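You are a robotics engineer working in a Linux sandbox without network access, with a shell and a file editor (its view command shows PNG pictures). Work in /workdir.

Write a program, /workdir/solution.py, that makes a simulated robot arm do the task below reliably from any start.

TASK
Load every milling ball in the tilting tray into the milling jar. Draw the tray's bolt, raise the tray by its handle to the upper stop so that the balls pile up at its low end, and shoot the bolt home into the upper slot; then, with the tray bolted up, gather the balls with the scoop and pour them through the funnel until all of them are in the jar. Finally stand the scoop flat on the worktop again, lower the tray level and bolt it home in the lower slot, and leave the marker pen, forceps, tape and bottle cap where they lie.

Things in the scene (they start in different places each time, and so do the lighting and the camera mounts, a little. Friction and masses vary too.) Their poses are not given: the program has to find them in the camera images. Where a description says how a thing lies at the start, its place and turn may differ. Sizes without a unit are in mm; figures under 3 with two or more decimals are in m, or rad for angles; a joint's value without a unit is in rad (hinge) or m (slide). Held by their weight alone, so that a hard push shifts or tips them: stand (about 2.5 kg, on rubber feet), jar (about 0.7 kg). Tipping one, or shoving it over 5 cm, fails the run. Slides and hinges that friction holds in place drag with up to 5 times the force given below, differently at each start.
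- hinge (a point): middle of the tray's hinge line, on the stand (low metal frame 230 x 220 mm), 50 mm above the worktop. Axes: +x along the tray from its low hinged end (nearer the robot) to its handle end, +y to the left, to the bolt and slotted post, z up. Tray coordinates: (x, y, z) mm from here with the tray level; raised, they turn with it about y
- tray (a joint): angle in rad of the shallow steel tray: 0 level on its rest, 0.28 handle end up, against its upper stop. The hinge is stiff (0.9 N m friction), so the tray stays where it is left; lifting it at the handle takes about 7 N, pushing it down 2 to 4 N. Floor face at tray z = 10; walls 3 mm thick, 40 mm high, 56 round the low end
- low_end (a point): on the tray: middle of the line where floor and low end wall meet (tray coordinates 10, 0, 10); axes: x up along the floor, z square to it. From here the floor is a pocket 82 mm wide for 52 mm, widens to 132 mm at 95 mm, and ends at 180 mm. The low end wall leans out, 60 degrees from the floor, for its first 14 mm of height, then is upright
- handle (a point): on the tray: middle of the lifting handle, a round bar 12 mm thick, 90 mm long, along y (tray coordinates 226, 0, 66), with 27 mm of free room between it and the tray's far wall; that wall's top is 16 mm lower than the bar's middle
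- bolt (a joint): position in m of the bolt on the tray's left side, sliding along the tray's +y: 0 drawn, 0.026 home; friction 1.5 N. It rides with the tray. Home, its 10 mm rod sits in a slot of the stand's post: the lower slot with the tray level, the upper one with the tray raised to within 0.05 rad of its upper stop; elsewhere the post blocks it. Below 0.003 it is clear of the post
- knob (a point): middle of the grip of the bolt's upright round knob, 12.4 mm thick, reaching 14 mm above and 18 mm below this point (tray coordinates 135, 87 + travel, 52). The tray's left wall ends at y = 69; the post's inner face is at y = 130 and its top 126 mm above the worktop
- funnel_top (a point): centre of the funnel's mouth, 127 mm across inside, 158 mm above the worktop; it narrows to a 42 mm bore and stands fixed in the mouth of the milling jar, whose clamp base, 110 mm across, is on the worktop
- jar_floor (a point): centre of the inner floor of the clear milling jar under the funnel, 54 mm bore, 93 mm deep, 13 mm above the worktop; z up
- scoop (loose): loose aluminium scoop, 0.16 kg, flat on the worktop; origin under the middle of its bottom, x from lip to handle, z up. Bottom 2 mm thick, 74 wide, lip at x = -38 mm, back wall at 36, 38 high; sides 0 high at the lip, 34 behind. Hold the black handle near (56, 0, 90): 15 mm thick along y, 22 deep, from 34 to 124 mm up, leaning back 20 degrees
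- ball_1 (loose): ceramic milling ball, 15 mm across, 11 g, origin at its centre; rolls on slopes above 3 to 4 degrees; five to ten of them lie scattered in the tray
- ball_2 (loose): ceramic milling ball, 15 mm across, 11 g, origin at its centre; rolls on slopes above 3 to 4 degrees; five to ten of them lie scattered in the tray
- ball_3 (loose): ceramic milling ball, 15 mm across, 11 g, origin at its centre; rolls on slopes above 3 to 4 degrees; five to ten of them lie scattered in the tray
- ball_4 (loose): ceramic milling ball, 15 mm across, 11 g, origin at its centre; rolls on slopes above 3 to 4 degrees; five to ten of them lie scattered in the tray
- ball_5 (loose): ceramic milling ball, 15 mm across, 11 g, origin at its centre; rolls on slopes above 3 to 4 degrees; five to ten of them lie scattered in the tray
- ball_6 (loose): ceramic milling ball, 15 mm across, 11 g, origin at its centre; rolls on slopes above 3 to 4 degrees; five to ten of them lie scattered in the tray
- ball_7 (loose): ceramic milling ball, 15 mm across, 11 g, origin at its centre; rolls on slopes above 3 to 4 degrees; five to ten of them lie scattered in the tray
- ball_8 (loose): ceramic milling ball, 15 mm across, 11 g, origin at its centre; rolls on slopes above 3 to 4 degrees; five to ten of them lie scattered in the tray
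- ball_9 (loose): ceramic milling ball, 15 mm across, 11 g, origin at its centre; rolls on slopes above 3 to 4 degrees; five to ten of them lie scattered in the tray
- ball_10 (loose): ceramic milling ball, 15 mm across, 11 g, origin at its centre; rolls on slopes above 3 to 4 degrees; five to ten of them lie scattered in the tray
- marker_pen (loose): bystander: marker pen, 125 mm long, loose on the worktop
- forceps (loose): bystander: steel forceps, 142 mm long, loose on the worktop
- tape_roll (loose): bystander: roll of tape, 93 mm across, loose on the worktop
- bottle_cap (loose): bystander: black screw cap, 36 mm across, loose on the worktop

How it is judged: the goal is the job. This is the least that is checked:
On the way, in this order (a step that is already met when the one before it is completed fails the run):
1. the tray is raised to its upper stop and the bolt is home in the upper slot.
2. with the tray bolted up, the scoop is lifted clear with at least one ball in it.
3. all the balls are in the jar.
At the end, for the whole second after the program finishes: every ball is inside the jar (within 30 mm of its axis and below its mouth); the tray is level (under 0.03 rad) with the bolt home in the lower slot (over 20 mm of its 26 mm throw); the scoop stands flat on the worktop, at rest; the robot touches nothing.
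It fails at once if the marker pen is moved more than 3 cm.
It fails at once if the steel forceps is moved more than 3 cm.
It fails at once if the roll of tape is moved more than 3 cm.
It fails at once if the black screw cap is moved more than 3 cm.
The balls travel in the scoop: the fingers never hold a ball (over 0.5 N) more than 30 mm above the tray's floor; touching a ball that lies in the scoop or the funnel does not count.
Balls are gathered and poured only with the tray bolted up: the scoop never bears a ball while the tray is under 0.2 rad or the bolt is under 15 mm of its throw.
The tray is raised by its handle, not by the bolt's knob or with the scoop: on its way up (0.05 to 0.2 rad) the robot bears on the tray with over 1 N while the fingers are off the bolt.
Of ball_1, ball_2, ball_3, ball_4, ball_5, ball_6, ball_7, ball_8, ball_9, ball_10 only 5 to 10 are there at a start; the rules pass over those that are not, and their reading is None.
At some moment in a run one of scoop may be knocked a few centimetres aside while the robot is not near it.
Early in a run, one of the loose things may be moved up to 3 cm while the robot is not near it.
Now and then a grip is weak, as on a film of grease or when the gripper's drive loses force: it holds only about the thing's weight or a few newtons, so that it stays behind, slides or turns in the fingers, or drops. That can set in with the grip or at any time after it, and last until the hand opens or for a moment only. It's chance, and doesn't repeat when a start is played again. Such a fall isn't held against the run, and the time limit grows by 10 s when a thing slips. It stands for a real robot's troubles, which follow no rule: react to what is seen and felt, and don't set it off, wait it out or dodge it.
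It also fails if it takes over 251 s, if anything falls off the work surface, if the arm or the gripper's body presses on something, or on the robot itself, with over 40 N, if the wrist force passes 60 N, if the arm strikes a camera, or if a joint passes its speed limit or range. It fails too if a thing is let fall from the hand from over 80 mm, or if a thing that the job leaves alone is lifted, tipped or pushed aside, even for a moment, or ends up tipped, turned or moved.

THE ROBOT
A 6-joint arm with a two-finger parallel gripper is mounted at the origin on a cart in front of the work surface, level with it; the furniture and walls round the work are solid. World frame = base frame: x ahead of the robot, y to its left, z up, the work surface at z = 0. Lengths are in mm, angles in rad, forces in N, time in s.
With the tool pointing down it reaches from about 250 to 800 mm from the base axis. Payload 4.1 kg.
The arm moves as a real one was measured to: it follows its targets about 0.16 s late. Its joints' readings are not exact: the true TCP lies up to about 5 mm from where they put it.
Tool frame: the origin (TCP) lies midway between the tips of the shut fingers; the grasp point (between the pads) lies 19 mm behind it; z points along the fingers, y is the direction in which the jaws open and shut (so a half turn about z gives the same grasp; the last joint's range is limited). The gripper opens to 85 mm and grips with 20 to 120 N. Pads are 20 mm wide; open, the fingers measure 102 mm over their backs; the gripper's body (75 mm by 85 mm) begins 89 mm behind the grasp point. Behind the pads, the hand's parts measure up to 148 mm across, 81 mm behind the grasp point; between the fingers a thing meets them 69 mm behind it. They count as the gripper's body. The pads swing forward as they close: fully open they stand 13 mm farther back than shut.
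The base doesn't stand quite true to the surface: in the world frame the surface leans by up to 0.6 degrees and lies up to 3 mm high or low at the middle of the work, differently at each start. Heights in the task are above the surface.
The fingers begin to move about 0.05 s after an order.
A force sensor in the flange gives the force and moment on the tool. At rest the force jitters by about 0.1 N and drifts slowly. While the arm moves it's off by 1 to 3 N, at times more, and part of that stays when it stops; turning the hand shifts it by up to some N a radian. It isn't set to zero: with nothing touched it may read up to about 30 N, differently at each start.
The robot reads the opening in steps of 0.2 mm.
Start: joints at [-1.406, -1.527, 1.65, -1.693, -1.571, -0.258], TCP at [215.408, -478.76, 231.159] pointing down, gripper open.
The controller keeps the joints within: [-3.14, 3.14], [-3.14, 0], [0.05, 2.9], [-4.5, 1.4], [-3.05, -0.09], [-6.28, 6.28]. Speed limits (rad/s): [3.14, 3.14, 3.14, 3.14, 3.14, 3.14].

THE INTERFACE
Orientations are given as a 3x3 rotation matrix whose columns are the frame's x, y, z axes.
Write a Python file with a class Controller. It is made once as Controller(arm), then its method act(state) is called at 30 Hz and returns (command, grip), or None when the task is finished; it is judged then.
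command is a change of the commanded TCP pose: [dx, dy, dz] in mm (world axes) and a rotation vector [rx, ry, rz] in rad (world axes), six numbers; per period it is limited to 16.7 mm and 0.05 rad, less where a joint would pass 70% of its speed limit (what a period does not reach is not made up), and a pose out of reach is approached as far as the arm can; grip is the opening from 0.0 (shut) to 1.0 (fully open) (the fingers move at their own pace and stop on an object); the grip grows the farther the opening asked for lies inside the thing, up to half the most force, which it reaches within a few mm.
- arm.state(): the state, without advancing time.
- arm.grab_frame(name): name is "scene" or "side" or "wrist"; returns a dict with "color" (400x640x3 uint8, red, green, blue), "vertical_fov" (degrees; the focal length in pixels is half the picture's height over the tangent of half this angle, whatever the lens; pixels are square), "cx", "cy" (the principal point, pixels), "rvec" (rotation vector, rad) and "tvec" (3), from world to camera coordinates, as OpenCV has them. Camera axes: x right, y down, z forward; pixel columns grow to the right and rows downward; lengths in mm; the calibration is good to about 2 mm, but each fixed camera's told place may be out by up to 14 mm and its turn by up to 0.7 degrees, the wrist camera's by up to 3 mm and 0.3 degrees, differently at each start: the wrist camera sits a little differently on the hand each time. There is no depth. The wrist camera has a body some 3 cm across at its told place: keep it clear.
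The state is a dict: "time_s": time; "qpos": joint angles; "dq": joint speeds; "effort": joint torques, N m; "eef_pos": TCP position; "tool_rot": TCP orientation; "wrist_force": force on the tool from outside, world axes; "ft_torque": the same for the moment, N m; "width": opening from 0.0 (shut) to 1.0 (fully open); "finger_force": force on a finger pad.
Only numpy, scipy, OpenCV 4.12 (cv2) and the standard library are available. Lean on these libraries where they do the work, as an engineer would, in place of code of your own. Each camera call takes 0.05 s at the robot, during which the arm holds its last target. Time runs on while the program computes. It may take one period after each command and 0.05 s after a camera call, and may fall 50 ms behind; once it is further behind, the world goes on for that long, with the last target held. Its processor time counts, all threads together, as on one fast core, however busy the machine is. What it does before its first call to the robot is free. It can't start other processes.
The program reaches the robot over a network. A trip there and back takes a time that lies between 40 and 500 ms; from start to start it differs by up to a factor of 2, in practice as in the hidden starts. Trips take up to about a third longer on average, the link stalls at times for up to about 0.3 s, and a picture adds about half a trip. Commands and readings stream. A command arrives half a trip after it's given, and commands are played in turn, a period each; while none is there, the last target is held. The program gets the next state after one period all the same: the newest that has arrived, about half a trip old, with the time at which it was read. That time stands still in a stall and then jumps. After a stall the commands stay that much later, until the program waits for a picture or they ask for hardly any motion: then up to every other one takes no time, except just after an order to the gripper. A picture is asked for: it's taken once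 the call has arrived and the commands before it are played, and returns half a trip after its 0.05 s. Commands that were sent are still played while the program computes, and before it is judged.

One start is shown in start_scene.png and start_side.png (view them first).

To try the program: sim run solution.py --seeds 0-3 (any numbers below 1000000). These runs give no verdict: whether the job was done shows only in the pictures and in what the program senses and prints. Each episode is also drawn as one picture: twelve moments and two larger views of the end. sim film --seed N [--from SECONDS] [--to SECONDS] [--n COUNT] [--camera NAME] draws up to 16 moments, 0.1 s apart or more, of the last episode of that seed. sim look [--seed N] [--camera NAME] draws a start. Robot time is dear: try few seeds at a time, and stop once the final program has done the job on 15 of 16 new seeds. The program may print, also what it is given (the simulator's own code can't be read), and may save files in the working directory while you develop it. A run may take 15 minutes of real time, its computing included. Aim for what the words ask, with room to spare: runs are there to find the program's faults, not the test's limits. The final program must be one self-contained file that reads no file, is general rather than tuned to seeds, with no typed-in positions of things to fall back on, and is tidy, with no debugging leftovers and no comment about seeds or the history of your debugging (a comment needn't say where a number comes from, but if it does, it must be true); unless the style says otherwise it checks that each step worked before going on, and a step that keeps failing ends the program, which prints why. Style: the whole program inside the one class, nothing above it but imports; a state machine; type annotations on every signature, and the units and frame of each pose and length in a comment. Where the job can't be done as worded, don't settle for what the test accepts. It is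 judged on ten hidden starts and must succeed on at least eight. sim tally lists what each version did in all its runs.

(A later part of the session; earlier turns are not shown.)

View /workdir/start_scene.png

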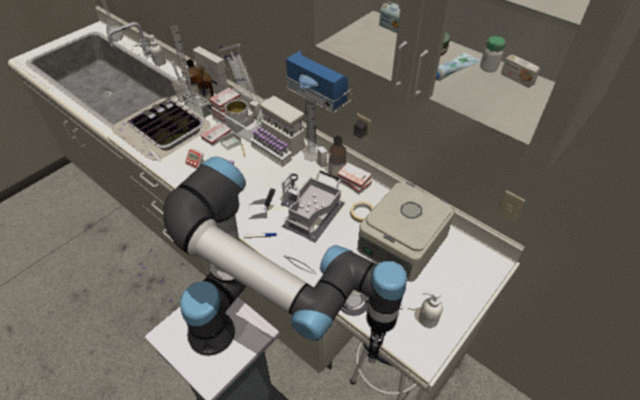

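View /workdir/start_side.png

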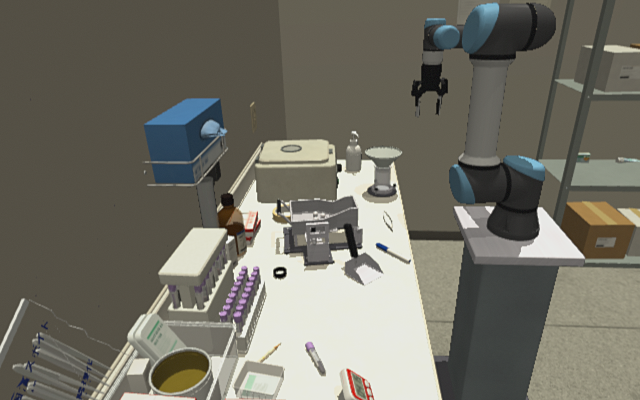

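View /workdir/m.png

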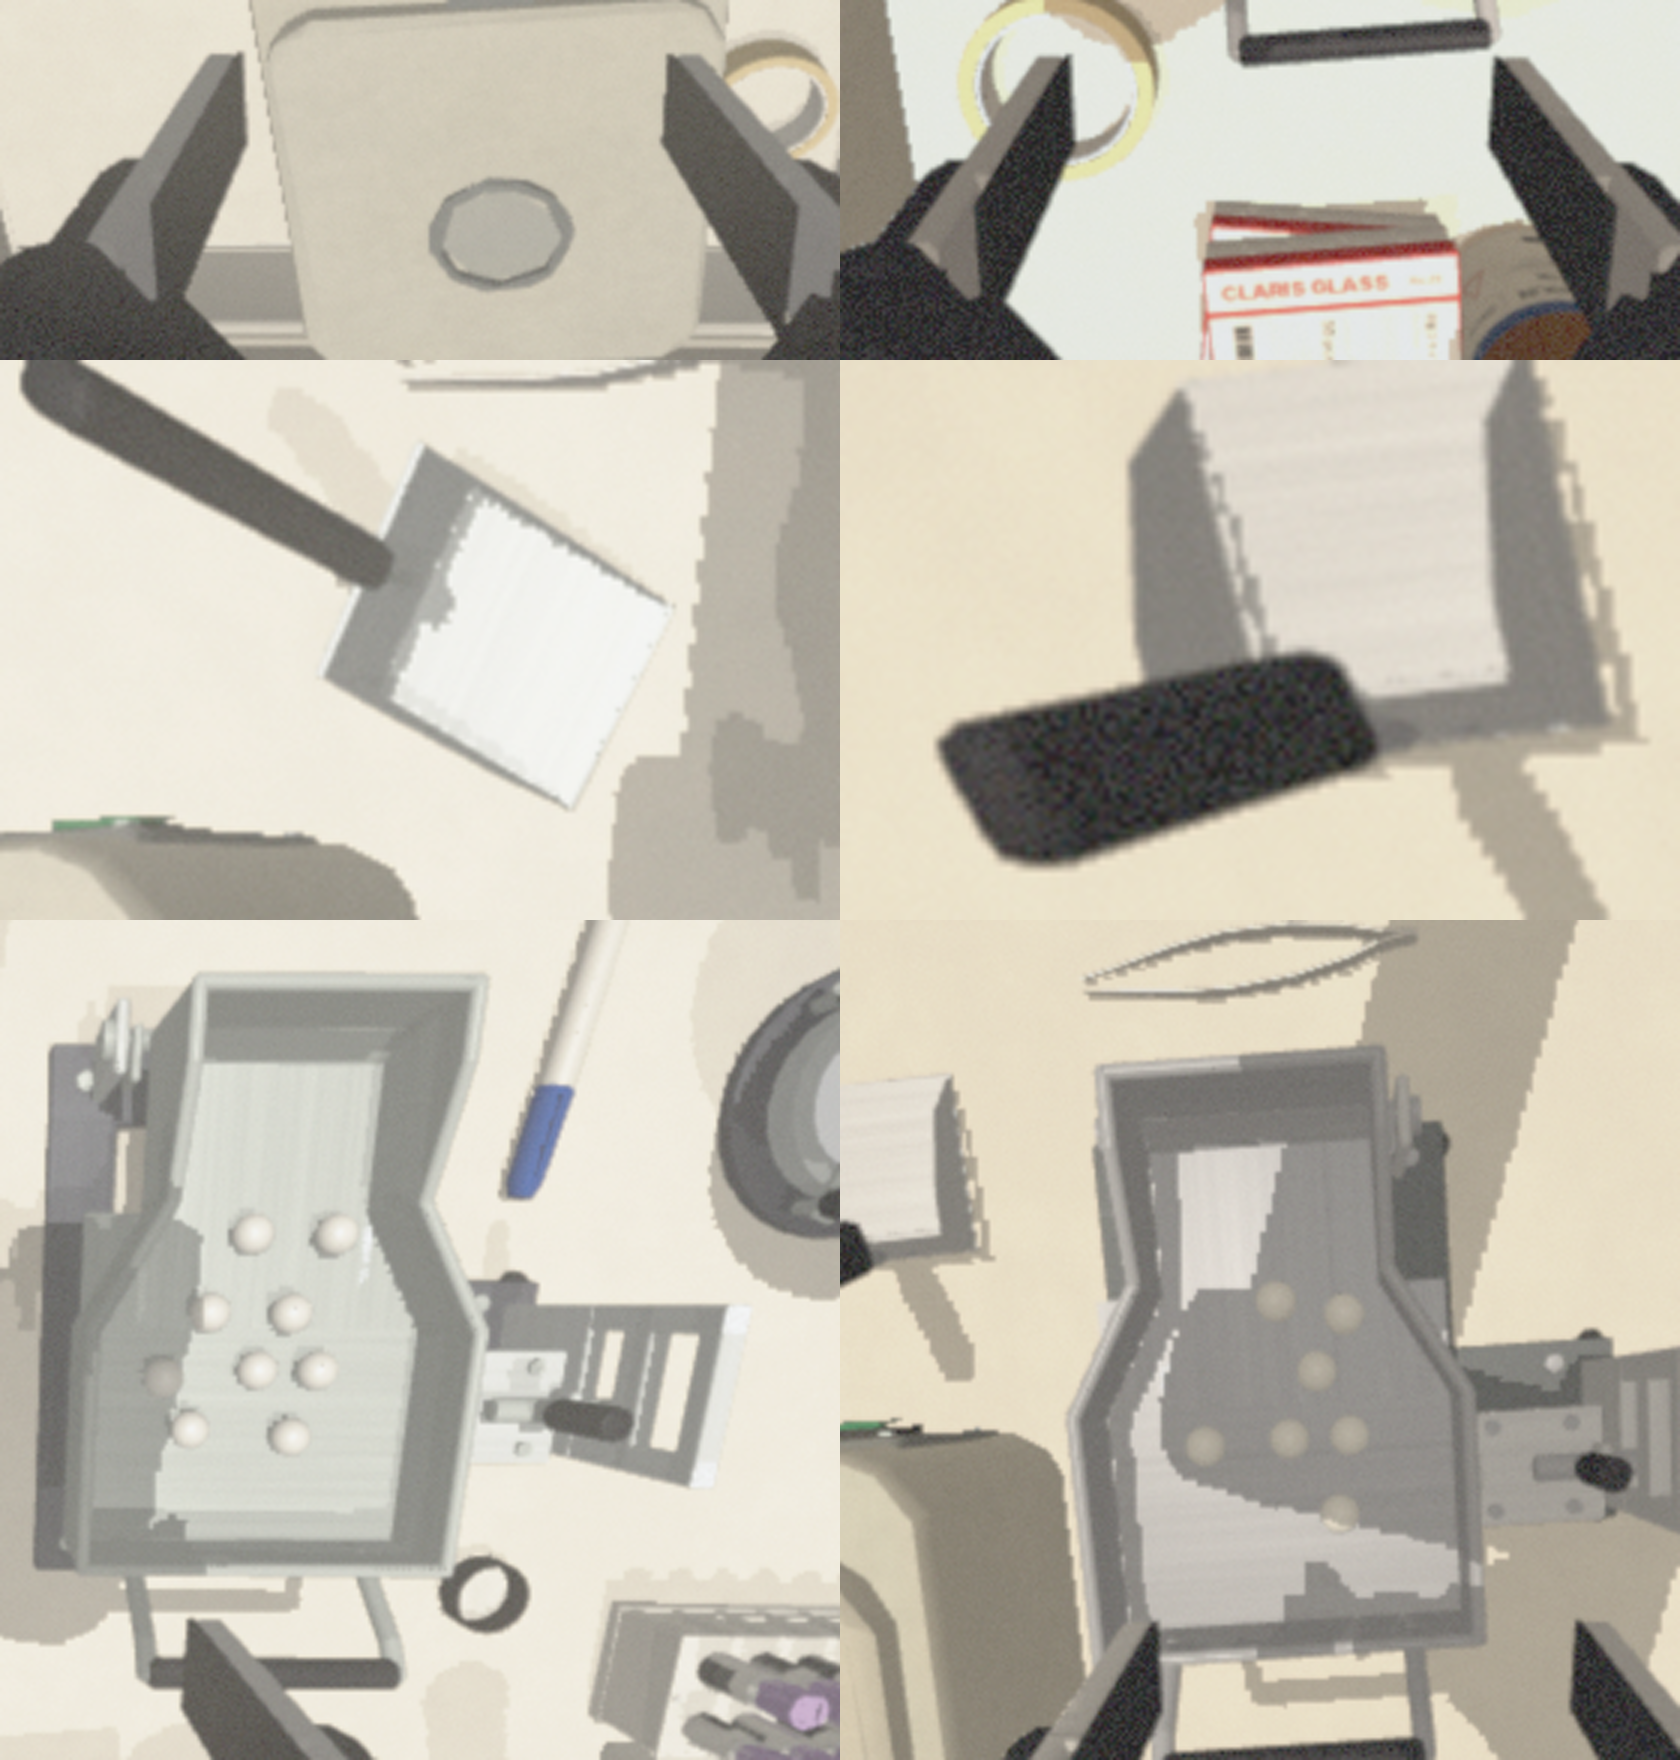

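```bash
cd /workdir; cat > vis.py <<'E'
import numpy as np, cv2, pickle, time
from scipy.spatial.transform import Rotation as Ro
np.set_printoptions(precision=2,suppress=True,linewidth=170)
EDGE,RIDGE,DARK,ROD=0,1,2,3
def pose(p,yaw=0,pitch=0):
    T=np.eye(4);T[:3,:3]=Ro.from_euler('ZY',[yaw,pitch]).as_matrix();T[:3,3]=p;return T
def app(T,P): return np.asarray(P,float)@T[:3,:3].T+T[:3,3]
def line(pts,kind,step=6,sec=(0,0,0)):
    out=[]
    for a,b in zip(np.array(pts[:-1],float),np.array(pts[1:],float)):
        L=np.linalg.norm(b-a);n=max(1,int(L/step))
        out+=[[*(a+(b-a)*(i+.5)/n),*((b-a)/L),kind,*sec] for i in range(n)]
    return np.array(out)
def both(pts,*a,**k): return np.vstack([line(pts,*a,**k),line([(x,-y,z) for x,y,z in pts[::-1]],*a,**k)])
def ring(r,z,kind): return line([(r*np.cos(a),r*np.sin(a),z) for a in np.linspace(0,2*np.pi,49)],kind,99)
TRAY=np.vstack([both([(0.4,0,66),(0.4,42.5,66),(62,42.5,50),(105,67.5,50),(191.5,67.5,50),(191.5,0,50)],RIDGE),line([(226,-40,66),(226,40,66)],ROD,4,(0,0,6))])
KNOB=line([(135,87,38),(135,87,62)],ROD,3,(0,0,6.2))
t20=np.tan(np.radians(20))
SCOOP=np.vstack([both([(-38,0,1),(-38,36,1),(-14,36,24),(37,36,34)],EDGE,5),both([(37,12,38),(37,36,38)],EDGE,5),line([(56-44*t20,0,46),(56+28*t20,0,118)],ROD,4,(7,3.5,4))])
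FUNNEL=ring(65,158,EDGE)
PADS=np.vstack([both([(11,42.5,-45),(11,42.5,-13),(-11,42.5,-13),(-11,42.5,-40)],DARK,3)])
def view(f,mount=np.eye(4)):
    T=np.eye(4);T[:3,:3]=cv2.Rodrigues(f['rvec'])[0];T[:3,3]=f['tvec']
    F=200/np.tan(np.radians(f['vertical_fov']/2))
    H=np.eye(4);H[:3,:3]=f['st']['tool_rot'];H[:3,3]=f['st']['eef_pos']
    g=np.log(cv2.GaussianBlur(f['color'].astype(np.float32).mean(2),(0,0),0.6)+25)
    free=np.zeros(g.shape,np.uint8);free[2:-2,2:-2]=1
    cv2.fillPoly(free,[np.array([(20,400),(110,300),(190,285),(240,225),(268,225),(268,275),(250,330),(405,330),(388,275),(388,225),(418,225),(470,285),(550,300),(640,400)])],0)
    return dict(T=T@H@mount@np.linalg.inv(H),H=H,K=np.array([[F,0,f['cx']],[0,F,f['cy']],[0,0,1]]),g=g,free=free,rgb=f['color'])
def proj(v,T,P):
    q=app(v['T']@T,P)@v['K'].T;return q[...,:2]/q[...,2:]
def marks(M,v,T):
    eye=np.linalg.inv(v['T']@T)[:3,3]
    rod=M[M[:,6]==ROD];out=[M[M[:,6]!=ROD,:7]]
    for s in (1,-1):
        t=s*rod[:,3:6];n=np.cross(t,rod[:,:3]-eye);n/=np.linalg.norm(n,axis=1)[:,None]
        e1=np.cross(t,[0,1,0]); 
        off=rod[:,9:10]*n+rod[:,7:8]*e1*np.sign((n*e1).sum(1))[:,None]+rod[:,8:9]*np.sign(n[:,1:2])*[0,1,0]
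        out.append(np.c_[rod[:,:3]+off,t,np.full(len(t),DARK)])
    return np.vstack(out)
def match(M,v,T,reach):
    m=marks(M,v,T);P=m[:,:3];uv=proj(v,T,P);t=proj(v,T,P+m[:,3:6])-uv;t/=np.linalg.norm(t,axis=1)[:,None]+1e-9
    n=np.c_[t[:,1],-t[:,0]]
    s=np.arange(-reach-3,reach+3.01,.5)
    grid=(uv[:,None,None]+n[:,None,None]*s[None,:,None,None]+t[:,None,None]*np.array([-2,0,2])[None,None,:,None]).astype(np.float32).reshape(len(P),-1,2)
    pr=cv2.remap(v['g'],grid,None,cv2.INTER_LINEAR,borderMode=cv2.BORDER_REPLICATE).reshape(len(P),-1,3).mean(2)
    ok=cv2.remap(v['free'],grid,None,cv2.INTER_NEAREST).min(1)>0
    sh=lambda k:pr[:,6+k:len(s)-6+k]
    d=sh(2)-sh(-2); lo=np.minimum(sh(-5),sh(5)); 
    rid=sh(0)-np.maximum(sh(-5),sh(5))*.7-.3*lo
    k=m[:,6:7]
    r=np.where(k==EDGE,abs(d),np.where(k==DARK,d,rid))
    s=s[6:-6]
    pk=(r[:,1:-1]>=r[:,:-2])&(r[:,1:-1]>r[:,2:])
    sc=np.where(pk,np.sqrt(np.maximum(r[:,1:-1],0))*np.exp(-.5*(s[1:-1]/reach)**2),0)
    i=sc.argmax(1)+1;a=np.arange(len(P));y0,y1,y2=r[a,i-1],r[a,i],r[a,i+1]
    e=s[i]+.25*(y0-y2)/np.minimum(y0-2*y1+y2,-1e-6)
    w=np.clip((y1-.02)/.08,0,1)*(sc.max(1)>0)
    J=np.stack([((proj(v,T,P+dd)-uv)*n).sum(1)/h for dd,h in [(a*.1,.1) for a in np.eye(3)]+[(np.cross(a,P)*1e-3,1e-3) for a in np.eye(3)]],1)
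    return J[ok],np.where(w>0,e,0)[ok],w[ok],m[ok],uv[ok],n[ok]
def delta(x):
    D=np.eye(4);D[:3,:3]=Ro.from_rotvec(x[3:]).as_matrix();D[:3,3]=x[:3];return D
def fit(M,T0,views,sig,reaches=(7,5,3,2,2)):
    x=np.zeros(6);Pm=np.diag(1/np.array(sig,float)**2)
    for reach in reaches:
        J,e,w=(np.concatenate(c) for c in list(zip(*[match(M,v,T0@delta(x),reach) for v in views]))[:3])
        d=np.zeros(6)
        for it in range(6):
            W=w/(1+((e-J@d)/(reach/4))**2)
            d=np.linalg.solve(J.T@(W[:,None]*J)+Pm,J.T@(W*e)-Pm@x)
        x=x+d
    r=e-J@d
    return T0@delta(x),np.sum(w*(abs(r)<1))/max(len(w),1),x
def plane(v,h,org,shape,res):
    A=(v['K']@v['T'][:3])@np.array([[res,0,org[0]],[0,res,org[1]],[0,0,h],[0,0,1]])
    w=lambda im,fl:cv2.warpPerspective(im,A,shape,flags=fl|cv2.WARP_INVERSE_MAP)
    return w
def search(M,views,box,yaws,res=2.5,top=3):
    pad=np.abs(M[:,:2]).max()+10; org=np.array(box[:2])-pad; n=np.ceil((np.array(box[2:])-box[:2])/res).astype(int); shape=tuple(n+int(2*pad/res)+2)
    M=M[::2]
    hs=np.round(M[:,2]/4)*4; up=(M[:,6]==ROD)&(abs(M[:,5])>.5)
    F={}
    for v in views:
        if 'hat' not in v: v['hat']=np.clip(cv2.morphologyEx(v['g'],cv2.MORPH_BLACKHAT,np.ones((35,35),np.uint8))-.5,0,.5)*2
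    for h,u in set(zip(hs,up)):
        acc=0;cnt=0
        for v in views:
            w=plane(v,h,org,shape,res);ok=cv2.erode(w(v['free'],cv2.INTER_NEAREST),np.ones((3,3),np.uint8))
            if u: f=(2*w(v['hat'],cv2.INTER_LINEAR)-1)[...,None]
            else:
                g=w(v['g'],cv2.INTER_LINEAR);gx,gy=cv2.Sobel(g,cv2.CV_32F,1,0),cv2.Sobel(g,cv2.CV_32F,0,1)
                f=np.dstack([gy*gy-gx*gx,-2*gx*gy])/(gx*gx+gy*gy+.1)[...,None]
            acc=acc+f*ok[...,None];cnt=cnt+ok.astype(np.float32)
        F[h,u]=[cv2.GaussianBlur(c/(cnt+.7),(0,0),.8) for c in np.moveaxis(acc,2,0)]
    S=np.zeros((len(yaws),n[1],n[0]),np.float32)
    for s,yaw in zip(S,yaws):
        ij=np.round((app(pose([0,0,0],yaw),M[:,:3])[:,:2]+pad)/res).astype(int);a=2*(np.arctan2(M[:,4],M[:,3])+yaw)
        for (i,j),h,u,c in zip(ij,hs,up,np.c_[np.cos(a),np.sin(a)].astype(np.float32)):
            for f,k in zip(F[h,u],(2,) if u else c): s+=k*f[j:j+n[1],i:i+n[0]]
    out=[]
    for _ in range(top):
        k,j,i=np.unravel_index(S.argmax(),S.shape);out.append((S[k,j,i]/len(M),pose([box[0]+i*res,box[1]+j*res,0],yaws[k])))
        S[:,max(j-6,0):j+7,max(i-6,0):i+7]=-9
    return out
def draw(v,items,k=3):
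    im=cv2.resize(v['rgb'][...,::-1],None,fx=k,fy=k,interpolation=cv2.INTER_CUBIC)
    for M,T in items:
        for u in proj(v,T,marks(M,v,T)[:,:3]): cv2.circle(im,tuple(np.clip((u+.5)*k-.5,-9999,9999).round().astype(int)),1,(0,0,255),-1)
    return im
def show(T): return np.r_[T[:3,3],Ro.from_matrix(T[:3,:3]).as_euler('ZYX',degrees=True)]
E
cat > t1.py <<'E'
from vis import *
ims=[]
for s in (8,10,11,13,15,20):
    fr=pickle.load(open(f'd/s{s}.pkl','rb'))[:7]
    vs=[view(f) for f in fr]
    pv=[dict(v,T=v['T']@v['H'],free=np.ones_like(v['free'])) for v in vs]
    mount,q,x=fit(PADS,np.eye(4),pv,[3,3,3,1e-5,1e-5,1e-5]);print(s,'pads',x,q)
    vs=[view(f,mount) for f in fr]
    it=[]
    for M,box,yaws,z,sg in ((TRAY,(330,-200,560,200),np.radians(np.arange(-39,40,3)),50,.01),(SCOOP,(300,-480,650,480),np.radians(np.arange(0,360,10)),0,.01),(FUNNEL,(300,-480,650,480),[0],0,.001)):
        t=time.time();M2=M.copy();M2[:,2]+=z
        c=search(M2,vs[:4],box,yaws);t=time.time()-t
        T,q,x=fit(M,c[0][1]@pose([0,0,z]),vs,[8,8,4,sg,sg,.1])
        print('  ',np.array([a for a,b in c]),round(t,2),show(T),round(q,2),x); it.append((M,T))
    it+=[(KNOB,it[0][1]@pose([0,26,0])),(PADS,vs[6]['H'])]
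    ims.append(draw(vs[6],it,2)[:660,100:1200])
cv2.imwrite('m.png',np.vstack([np.hstack(ims[i:i+2]) for i in (0,2,4)]))
E
python3 t1.py
```

View /workdir/m.png

```text
8 pads [-5.4   0.19  1.56  0.    0.    0.  ] 0.09776325
   [0.64 0.43 0.42] 0.08 [442.43  56.62  52.48   4.18  -0.25   0.58] 0.79 [ 0.36  4.11  2.48  0.01 -0.   -0.03]
   [0.69 0.5  0.5 ] 0.25 [417.27 366.75  -0.4   -0.55  -0.35   0.36] 0.56 [ 4.77  1.75 -0.4   0.01 -0.01 -0.01]
   [0.52 0.25 0.18] 0.01 [ 437.67 -304.68   -1.45   -0.      0.     -0.01] 0.85 [ 0.17 -2.18 -1.45 -0.    0.   -0.  ]
10 pads [-0.37  2.36  0.23  0.    0.    0.  ] 0.121460035
   [0.6  0.43 0.35] 0.07 [444.14 -61.89  52.39   3.89   0.04  -0.13] 0.53 [ 1.54 -1.98  2.39 -0.    0.    0.02]
   [0.67 0.51 0.48] 0.21 [ 449.55 -233.66   -2.86    5.09   -0.57   -0.56] 0.59 [ 2.25  0.96 -2.86 -0.01 -0.01 -0.09]
   [0.41 0.16 0.15] 0.01 [501.5  298.52  -0.72  -0.    -0.01   0.01] 0.7 [-1.    1.02 -0.72  0.   -0.    0.  ]
11 pads [-6.34  0.12  0.39 -0.    0.   -0.  ] 0.10266002
   [0.6  0.4  0.36] 0.08 [438.09  73.35  48.27  17.64  -0.24   0.27] 0.73 [ 3.98  2.23 -1.73  0.   -0.   -0.01]
   [0.55 0.5  0.5 ] 0.26 [ 377.33  248.4    -9.32 -177.89    0.63   -0.59] 0.63 [ 2.67 -3.4  -9.32 -0.01  0.01  0.04]
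   [0.38 0.25 0.2 ] 0.01 [ 391.   -200.43   -7.32   -0.     -0.      0.  ] 0.8 [ 1.   -0.43 -7.32  0.   -0.   -0.  ]
13 pads [-5.38  1.52  2.7   0.    0.    0.  ] 0.10941836
   [0.62 0.43 0.38] 0.08 [466.68 158.57  54.46  -0.74  -0.24   1.01] 0.51 [ 1.68  1.07  4.46  0.02 -0.   -0.01]
   [0.69 0.44 0.43] 0.24 [ 493.13 -110.42   -3.29 -120.55    0.32    1.03] 0.71 [ 0.05  0.75 -3.29  0.02  0.01 -0.01]
   [0.43 0.25 0.17] 0.01 [479.17 427.34   2.42   0.     0.     0.01] 0.84 [-0.83 -0.16  2.42  0.    0.    0.  ]
15 pads [-5.57 -1.63 -0.67 -0.    0.    0.  ] 0.0743495
   [0.59 0.42 0.34] 0.08 [449.42  88.76  50.    -5.74  -0.54   0.35] 0.75 [ 1.78  1.46  0.    0.01 -0.01  0.  ]
   [0.47 0.32 0.31] 0.25 [ 459.47  459.94   -2.35 -148.31    0.02   -0.38] 0.72 [ 0.15 -5.79 -2.35 -0.01  0.    0.03]
   [0.42 0.25 0.18] 0.01 [ 439.71 -338.02   -5.44   -0.     -0.      0.  ] 0.91 [-0.29 -3.02 -5.44  0.   -0.   -0.  ]
20 pads [-3.09  1.27  4.    0.    0.   -0.  ] 0.11497371
   [0.55 0.36 0.31] 0.08 [455.73 110.29  56.41 -14.86  -0.79  -0.02] 0.74 [-1.14 -2.6   6.41 -0.   -0.01  0.  ]
   [0.54 0.43 0.42] 0.23 [366.33 446.95  -2.19 -46.77  -0.29   0.3 ] 0.73 [-2.25  0.36 -2.19  0.01 -0.    0.06]
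   [0.51 0.18 0.18] 0.01 [ 423.   -335.17    6.2     0.     -0.     -0.  ] 0.83 [ 0.5   2.33  6.2  -0.   -0.    0.  ]
```

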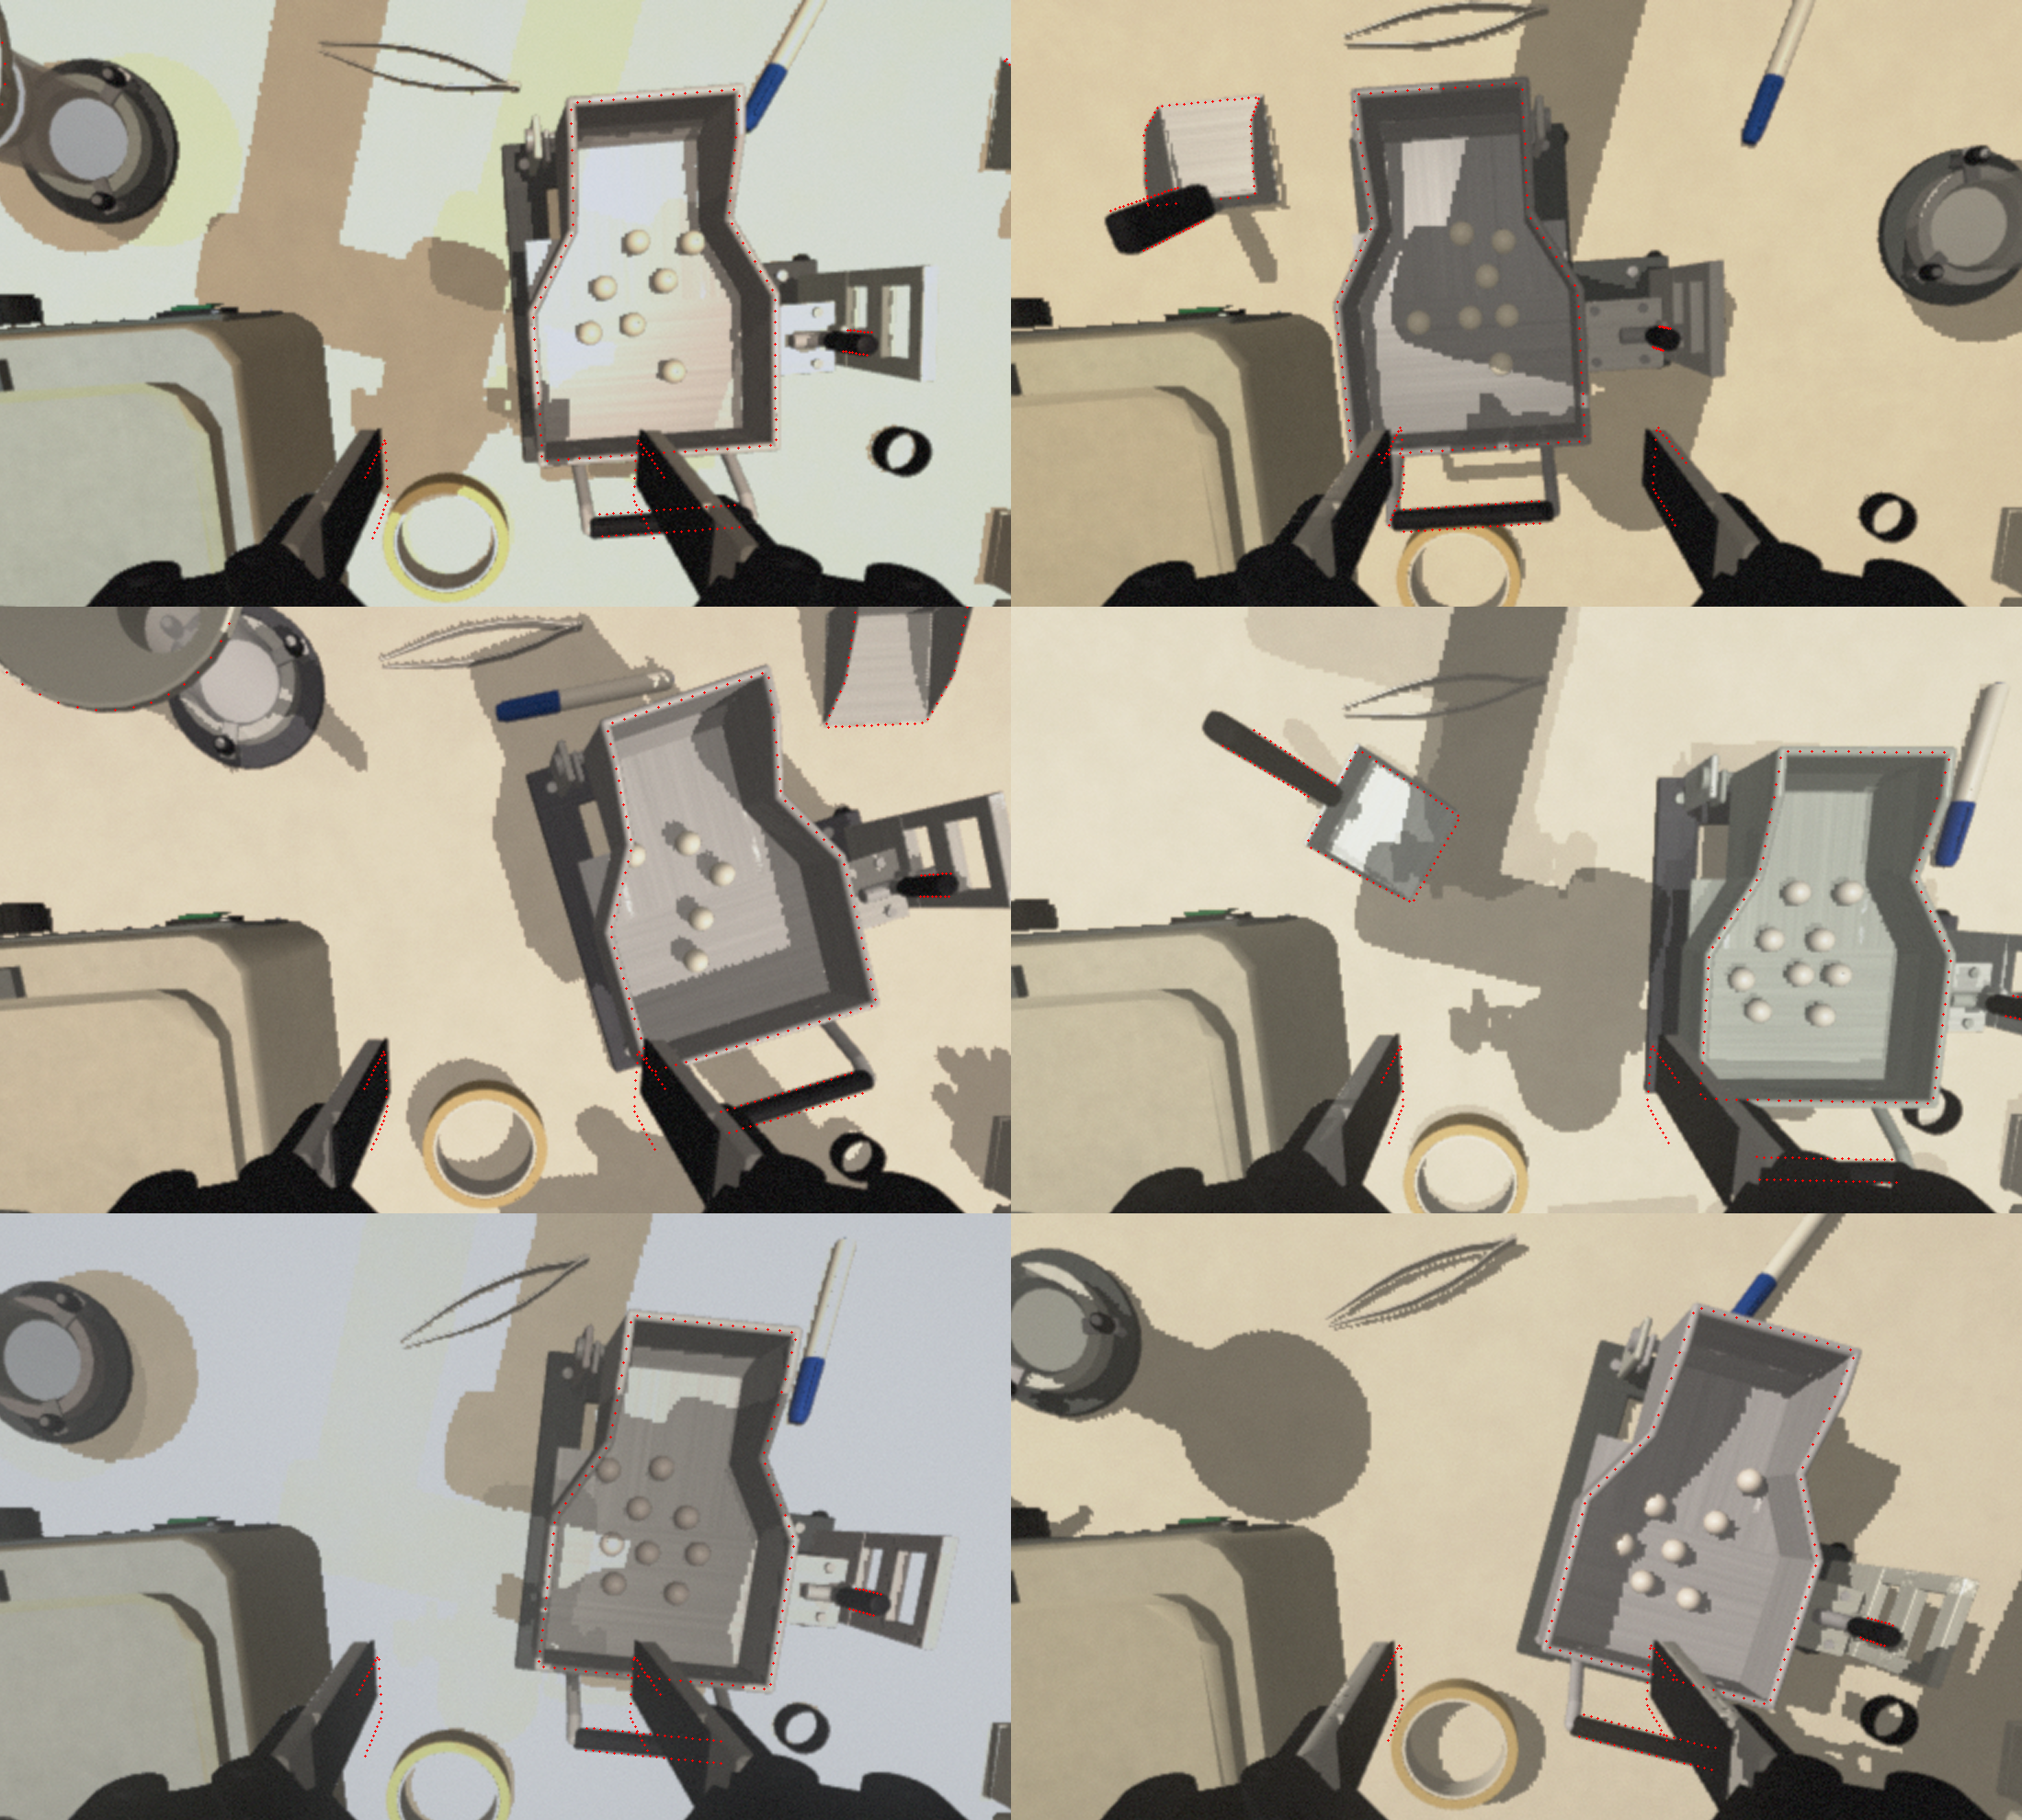

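```bash
cd /workdir; sed -i 's/^PADS=.*/PADS=both([(-11,42.5,-40),(-11,42.5,-13),(11,42.5,-13),(11,42.5,-40)],DARK,3)/' vis.py
cat > t2.py <<'E'
from vis import *
import glob
from scipy.optimize import least_squares
def tray(g): return np.vstack([both([(g[0],0,g[1]),(g[0],g[2],g[1]),(g[3],g[2],g[4]),(g[5],g[6],g[4]),(g[7],g[6],g[4]),(g[7],0,g[4])],RIDGE),line([(226,-40,66),(226,40,66)],ROD,4,(0,0,6))])
D=[]
for s in ['s8','s10','s11','s13','s15','s20','p0_992']:
    fr=[f for f in pickle.load(open(f'd/{s}.pkl','rb')) if f['name']=='wrist']
    vs=[view(f) for f in fr]
    pv=[dict(v,T=v['T']@v['H'],free=np.ones_like(v['free'])) for v in vs]
    mount,q,x=fit(PADS,np.eye(4),pv,[3,3,3,1e-5,1e-5,1e-5]);print(s,'pads',x[:3],q,end=' ')
    R=[match(PADS,v,mount,2) for v in pv]; e=np.median([r[1] for r in R],0); print(e[:25].round(1))
    vs=[view(f,mount) for f in fr]; it=[]
    for M,box,yaws,z,sg in ((TRAY,(330,-200,560,200),np.radians(np.arange(-39,40,3)),50,.01),(SCOOP,(300,-480,650,480),np.radians(np.arange(0,360,10)),0,.01),(FUNNEL,(300,-480,650,480),[0],0,.001)):
        M2=M.copy();M2[:,2]+=z
        c=search(M2,vs[:4],box,yaws)
        T,q,x=fit(M,c[0][1]@pose([0,0,z]),vs,[8,8,4,sg,sg,.1]);it.append(T); print('   ',show(T),q)
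    for v in vs[3:]: 
        T,q,x=fit(TRAY,it[0],[v],[8,8,4,.01,.01,.1]); print('       ',x[:3],np.degrees(x[3:]),q)
    D.append((vs,it))
pickle.dump(D,open('d/D.pkl','wb'))
# straightness of the bench edge
v=D[3][0][1];g=v['g'];cols=np.arange(30,630,40)
print([round(float((lambda d:(d*np.arange(len(d))).sum()/d.sum())(np.maximum(np.diff(g[2:40,c-8:c+8].mean(1)),0.03)-0.03)),1) for c in cols])
E
python3 t2.py
```

```text
s8 pads [ 1.31 -0.57 -3.71] 0.7657143 [-1.2 -1.2 -1.2 -1.1 -1.3 -1.1 -1.3 -1.3 -1.1 -0.3 -0.1 -0.3 -0.2 -0.1 -0.2 -0.1 -0.2 -0.2 -0.3 -0.3 -0.4 -0.4 -0.4 -0.4 -0.5]
    [449.32  57.02  49.29   4.22   0.11   0.29] 0.7292491
    [424.97 367.38  -4.15  -0.08  -0.28   0.55] 0.5651461
    [ 445.24 -303.82   -4.87    0.     -0.     -0.01] 0.8597503
        [-0.69  1.27  1.52] [ 0.05 -0.21  0.48] 0.7538721
        [-0.72  0.21  0.8 ] [ 0.05 -0.13  0.2 ] 0.83016473
        [-0.63  0.16  0.53] [-0.05  0.29  0.07] 0.92328364
        [-0.38 -0.57  0.69] [-0.01  0.1  -0.1 ] 0.8958391
s10 pads [ 0.42 -1.57 -1.49] 0.8208846 [-1.5 -1.5 -1.5 -1.4 -1.5 -1.5 -1.3 -1.3 -1.4 -0.4 -0.2 -0.1 -0.   0.1 -0.1  0.2 -0.  -0.1 -0.3 -0.2 -0.2 -0.2 -0.2 -0.2 -0.2]
    [444.89 -57.74  51.35   3.88   0.16  -0.06] 0.500468
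    [ 449.93 -230.04   -5.31    5.15   -0.39   -0.61] 0.59325767
    [502.21 302.17  -2.02  -0.    -0.01   0.01] 0.70664626
        [ 0.23 -0.14  1.18] [ 0.11 -0.09  0.52] 0.7788041
        [-0.02  0.56  1.32] [-0.28 -0.06  0.15] 0.5740162
        [ 0.95 -3.24 -3.88] [0.31 0.28 0.54] 0.54997116
        [-0.7   0.73  0.12] [0.02 0.28 0.05] 0.5962958
s11 pads [ 0.09  1.44 -1.91] 0.96141183 [-0.8 -0.8 -0.9 -0.8 -0.9 -0.7 -0.9 -0.9 -0.9 -0.3 -0.3 -0.1  0.  -0.3 -0.1  0.1 -0.6 -0.8 -0.9 -0.8 -0.9 -0.9 -0.9 -1.  -1. ]
    [444.58  71.57  47.01  17.72  -0.05  -0.03] 0.6920471
    [ 384.16  246.57  -10.1  -177.91    0.61   -0.36] 0.6153616
    [ 397.64 -201.86   -7.09   -0.     -0.      0.01] 0.78509474
        [0.82 2.03 0.82] [ 0.29 -0.23  0.36] 0.6667681
        [-0.24  0.15  0.91] [0.03 0.11 0.15] 0.77501327
        [-0.42 -0.23  0.62] [-0.1   0.17 -0.01] 0.8033803
        [-0.67  0.46 -0.03] [ 0.32  0.22 -0.36] 0.75535715
s13 pads [ 2.57  2.06 -3.38] 0.95226 [-0.4 -0.3 -0.3 -0.4 -0.2 -0.4 -0.4 -0.4 -0.5 -0.1 -0.1 -0.2 -0.  -0.3 -0.1  0.1 -0.9 -1.  -0.9 -0.8 -0.9 -0.9 -1.  -0.9 -1. ]
    [474.83 156.72  50.56  -0.61  -0.05   0.38] 0.55796564
    [ 501.59 -110.18   -7.12 -120.69    0.26    1.05] 0.6617927
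    [487.33 425.3   -0.76  -0.    -0.     0.02] 0.8819621
        [-0.66  0.3   2.01] [-0.07 -0.26  0.57] 0.3944913
        [-0.59 -0.31  1.91] [0.04 0.25 0.21] 0.5597394
        [-0.25 -0.04  0.02] [0.03 0.04 0.08] 0.52400774
        [-0.22  0.41  0.29] [ 0.3   0.18 -0.36] 0.6317983
s15 pads [ 2.63 -2.28 -3.86] 0.9830856 [-0.6 -0.8 -0.6 -0.6 -0.5 -0.5 -0.5 -0.4 -0.5 -0.1 -0.3 -0.1  0.  -0.2 -0.1  0.1 -0.6 -0.5 -0.4 -0.1 -0.3 -0.3 -0.3 -0.3 -0.3]
    [457.76  89.38  47.73  -5.85  -0.41   0.37] 0.68580073
    [ 468.06  460.77   -4.83 -148.51    0.1    -0.47] 0.6843255
    [ 448.46 -337.43   -7.01   -0.     -0.      0.  ] 0.9105301
        [-0.33  0.1   1.65] [-0.03 -0.2   0.44] 0.8400693
        [-0.64  0.21  1.71] [-0.03  0.01  0.28] 0.83737254
        [-0.67  0.27 -0.11] [-0.03  0.27  0.12] 0.8803115
        [-0.67  0.06 -1.21] [0.15 0.01 0.01] 0.7561724
s20 pads [ 2.29  0.48 -3.23] 0.9332675 [-1.  -1.1 -1.  -1.  -0.9 -0.9 -0.8 -0.9 -1.  -0.5 -0.2 -0.1 -0.4 -0.2 -0.   0.2 -0.6 -0.7 -0.6 -0.6 -0.6 -0.7 -0.6 -0.6 -0.5]
    [461.46 111.17  50.17 -15.06  -0.68   0.02] 0.7368147
    [373.01 447.13  -7.25 -47.06  -0.44   0.47] 0.74807113
    [ 429.84 -334.24    0.66   -0.      0.     -0.  ] 0.8179234
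        [-1.02 -0.28  2.92] [-0.2   0.13  0.6 ] 0.81922644
        [-0.71 -0.07  2.56] [-0.25  0.29  0.19] 0.8937041
        [-0.52 -0.18  0.02] [-0.05  0.14  0.23] 0.9212386
        [-0.49 -0.54 -0.3 ] [-0.16  0.    0.13] 0.87468374
p0_992 pads [ 0.46  1.16 -3.36] 0.84 [-1.4 -1.3 -1.2 -1.3 -1.2 -1.4 -1.5 -1.4 -1.4 -0.5 -0.2  0.   0.1 -0.3 -0.1  0.2 -0.2 -0.1 -0.2 -0.3 -0.3 -0.3 -0.2 -0.1 -0.2]
    [446.25 149.02  54.01 -18.51  -0.75  -0.56] 0.4586793
    [463.44 -87.43   0.68 148.39   0.08   0.58] 0.44963503
    [417.   433.7    0.79  -0.    -0.     0.01] 0.9166667
        [-0.44 -0.49  1.52] [-0.32  0.01 -0.23] 0.42536
        [ 0.89  0.02 -2.66] [0.1  0.12 0.28] 0.5997304
        [0.82 0.01 0.02] [ 0.   -0.01  0.07] 0.9009295
        [-0.5  -1.95  0.47] [0.16 0.05 0.65] 0.63515794
[3.8, 4.3, 4.4, 4.2, 3.9, 4.5, 4.9, 17.4, 4.7, 4.5, 4.8, 5.6, 4.4, 4.7, 5.4]
```

```bash
cd /workdir; python3 - <<'E'
s=open('vis.py').read()
a=s.index("    s=np.arange(-reach-3"); b=s.index("    pk=(r[")
s=s[:a]+'''    s=np.arange(-reach-1,reach+1.01,.5)
    depth=app(v['T']@T,P)[:,2]; k=m[:,6:7]
    half=np.where(k==RIDGE,BEAD*v['K'][0,0]/depth[:,None],0)
    def step(sh):
        grid=(uv[:,None,None]+n[:,None,None]*(np.arange(-reach-2,reach+2.01,.5)+sh)[:,:,None,None]+t[:,None,None]*np.array([-2,0,2])[None,None,:,None]).astype(np.float32).reshape(len(P),-1,2)
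        pr=cv2.remap(v['lin'],grid,None,cv2.INTER_LINEAR,borderMode=cv2.BORDER_REPLICATE).reshape(len(P),-1,3).mean(2)
        return (pr[:,4:]-pr[:,:-4])/(pr.mean(1,keepdims=True)+25),cv2.remap(v['free'],grid,None,cv2.INTER_NEAREST).min(1)>0
    (d,ok),(d2,ok2)=step(-half),step(half);ok&=ok2
    f=lambda x:np.sqrt(np.maximum(x,-.4*x)+.004)
    r=np.where(k==EDGE,abs(d),np.where(k==DARK,d,f(d)*f(-d2)))
'''+s[b:]
s=s.replace("def pose(","BEAD=2.2\ndef pose(").replace("g=g,free","g=g,lin=np.exp(g)-25,free").replace("(y1-.02)/.08","(y1-.015)/.06")
open('vis.py','w').write(s)
E
cat > t3.py <<'E'
from vis import *
import vis,sys
def tray(g): return np.vstack([both([(g[0],0,g[1]),(g[0],g[2],g[1]),(g[3],g[2],g[4]),(g[5],g[6],g[4]),(g[7],g[6],g[4]),(g[7],0,g[4])],RIDGE),line([(226,-40,66),(226,40,66)],ROD,4,(0,0,6))])
def scoop(g): return np.vstack([both([(g[0],0,1),(g[0],g[1],1),(g[2],g[1],g[3]),(g[4],g[1],g[5])],EDGE,5),both([(g[4],12,g[6]),(g[4],g[1],g[6])],EDGE,5),line([(g[7]-44*t20,0,46),(g[7]+28*t20,0,118)],ROD,4,(g[8],g[9],4))])
def funnel(g): return ring(g[0],g[1],EDGE)
D=pickle.load(open('d/D.pkl','rb'))
def bundle(fn,g,k,sg,sp):
    g=np.array(g,float);g0=g.copy()
    for it in range(6):
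        A=[];B=[];Q=[]
        for vs,Ts in D:
            M=fn(g);Ts[k],q,_=fit(M,Ts[k],vs,[8,8,8,sg,sg,.1],(3,2));Q.append(q)
            Js=[];es=[];ws=[]
            for v in vs:
                J,e,w,m,uv,n=match(M,v,Ts[k],2)
                if not len(e): continue
                full=marks(M,v,Ts[k]);idx=[np.argmin(abs(full-r).sum(1)) for r in m];G=[]
                for i in range(len(g)):
                    h=g.copy();h[i]+=1e-6;G.append(((proj(v,Ts[k],marks(fn(h),v,Ts[k])[idx,:3])-uv)*n).sum(1)/1e-6)
                Js.append(np.c_[J,np.array(G).T]);es.append(e);ws.append(w/(1+(e/.6)**2))
            J=np.vstack(Js);e=np.concatenate(es);w=np.concatenate(ws)
            H=J.T@(w[:,None]*J);H[:6,:6]+=np.diag(1/np.array([8,8,8,sg,sg,.1])**2);b=J.T@(w*e);K=H[6:,:6]@np.linalg.inv(H[:6,:6])
            A.append(H[6:,6:]-K@H[:6,6:]);B.append(b[6:]-K@b[:6])
        P=np.diag(1/np.array(sp)**2);g=g+1.5*np.linalg.solve(sum(A)+P,sum(B)-P@(g-g0))
    print(g,np.array(Q),np.array([Ts[k][2,3] for _,Ts in D]))
for b in (1.6,2.0,2.4,2.8):
    vis.BEAD=b;print(b);bundle(tray,[.41,66.01,42.51,62.01,50,105.01,67.51,191.51],0,.01,[3]*8)
bundle(scoop,[-38,36.01,-14,24,37,34,38,56,7,3.5],1,.01,[3,3,9,9,3,5,3,.01,3,3])
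bundle(funnel,[65,158],2,.01,[3,.01])
for s in ['s8','s10','s11','s13','s15','s20','p0_992']:
    vs=[view(f) for f in pickle.load(open(f'd/{s}.pkl','rb')) if f['name']=='wrist']
    pv=[dict(v,T=v['T']@v['H'],free=np.ones_like(v['free'])) for v in vs]
    mount,q,x=fit(PADS,np.eye(4),pv,[3,3,3,1e-5,1e-5,1e-5]);print(s,'pads',x[:3],q,end=' ')
    R=[match(PADS,v,mount,2) for v in pv]; e=np.median([r[1] for r in R],0); print(e[:25:2].round(1))
E
python3 t2.py >/dev/null; python3 t3.py
```

```text
1.6
[  2.13  65.15  43.1   63.9   44.3  105.77  67.77 194.02] [0.83 0.84 0.87 0.83 0.86 0.9  0.79] [51.16 55.64 50.29 51.01 47.76 52.91 57.15]
2.0
[  2.07  64.89  43.01  64.57  44.84 107.08  67.9  194.15] [0.8  0.86 0.88 0.85 0.83 0.91 0.76] [51.87 55.76 50.61 55.42 50.31 52.78 56.53]
2.4
[  2.01  64.81  42.92  64.2   45.9  107.41  67.95 194.  ] [0.87 0.87 0.89 0.9  0.86 0.91 0.78] [54.66 55.12 49.75 55.31 52.13 52.48 56.48]
2.8
[  2.09  65.13  42.91  64.47  46.07 107.35  67.96 194.36] [0.89 0.82 0.92 0.9  0.87 0.89 0.77] [54.42 55.51 49.39 55.72 51.86 52.05 56.23]
[-39.49  36.5  -15.21  23.84  34.91  38.47  36.84  56.     6.65   2.91] [0.77 0.86 0.86 0.73 0.81 0.76 0.64] [-5.43 -3.94 -8.58 -6.16 -5.89 -8.61  0.9 ]
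[ 64.83 158.  ] [0.93 0.83 0.83 0.93 0.92 0.86 0.95] [-2.86 -1.14 -6.88 -0.93 -6.53  1.53  0.67]
s8 pads [ 1.63 -0.48 -2.41] 0.99228776 [-0.2 -0.1 -0.2 -0.4 -0.3 -0.1 -0.3 -0.  -0.7 -0.5 -0.5 -0.6 -0.6]
s10 pads [ 0.69 -1.46 -0.15] 0.9846434 [-0.7 -0.5 -0.6 -0.4 -0.6 -0.  -0.  -0.  -0.2 -0.2 -0.3 -0.4 -0.3]
s11 pads [ 0.2   1.48 -0.77] 0.99044347 [-0.2 -0.3 -0.2 -0.2 -0.6 -0.1 -0.1 -0.3 -0.9 -0.6 -0.8 -0.8 -0.9]
s13 pads [ 2.43  2.04 -2.84] 0.9729185 [-0.1 -0.2 -0.2 -0.2 -0.4 -0.1 -0.1 -0.3 -0.6 -0.6 -0.6 -0.6 -0.6]
s15 pads [ 2.64 -2.26 -3.24] 0.97872007 [-0.4 -0.3 -0.3 -0.1 -0.3 -0.   0.1 -0.2 -0.6 -0.3 -0.2 -0.3 -0.3]
s20 pads [ 2.39  0.55 -2.63] 0.9854748 [-0.6 -0.4 -0.3 -0.4 -0.4 -0.1 -0.1  0.1 -0.6 -0.7 -0.7 -0.7 -0.6]
p0_992 pads [ 0.65  1.26 -2.35] 0.97105885 [-0.8 -0.7 -0.8 -0.7 -0.6 -0.1  0.  -0.  -0.4 -0.3 -0.3 -0.3 -0.2]
```

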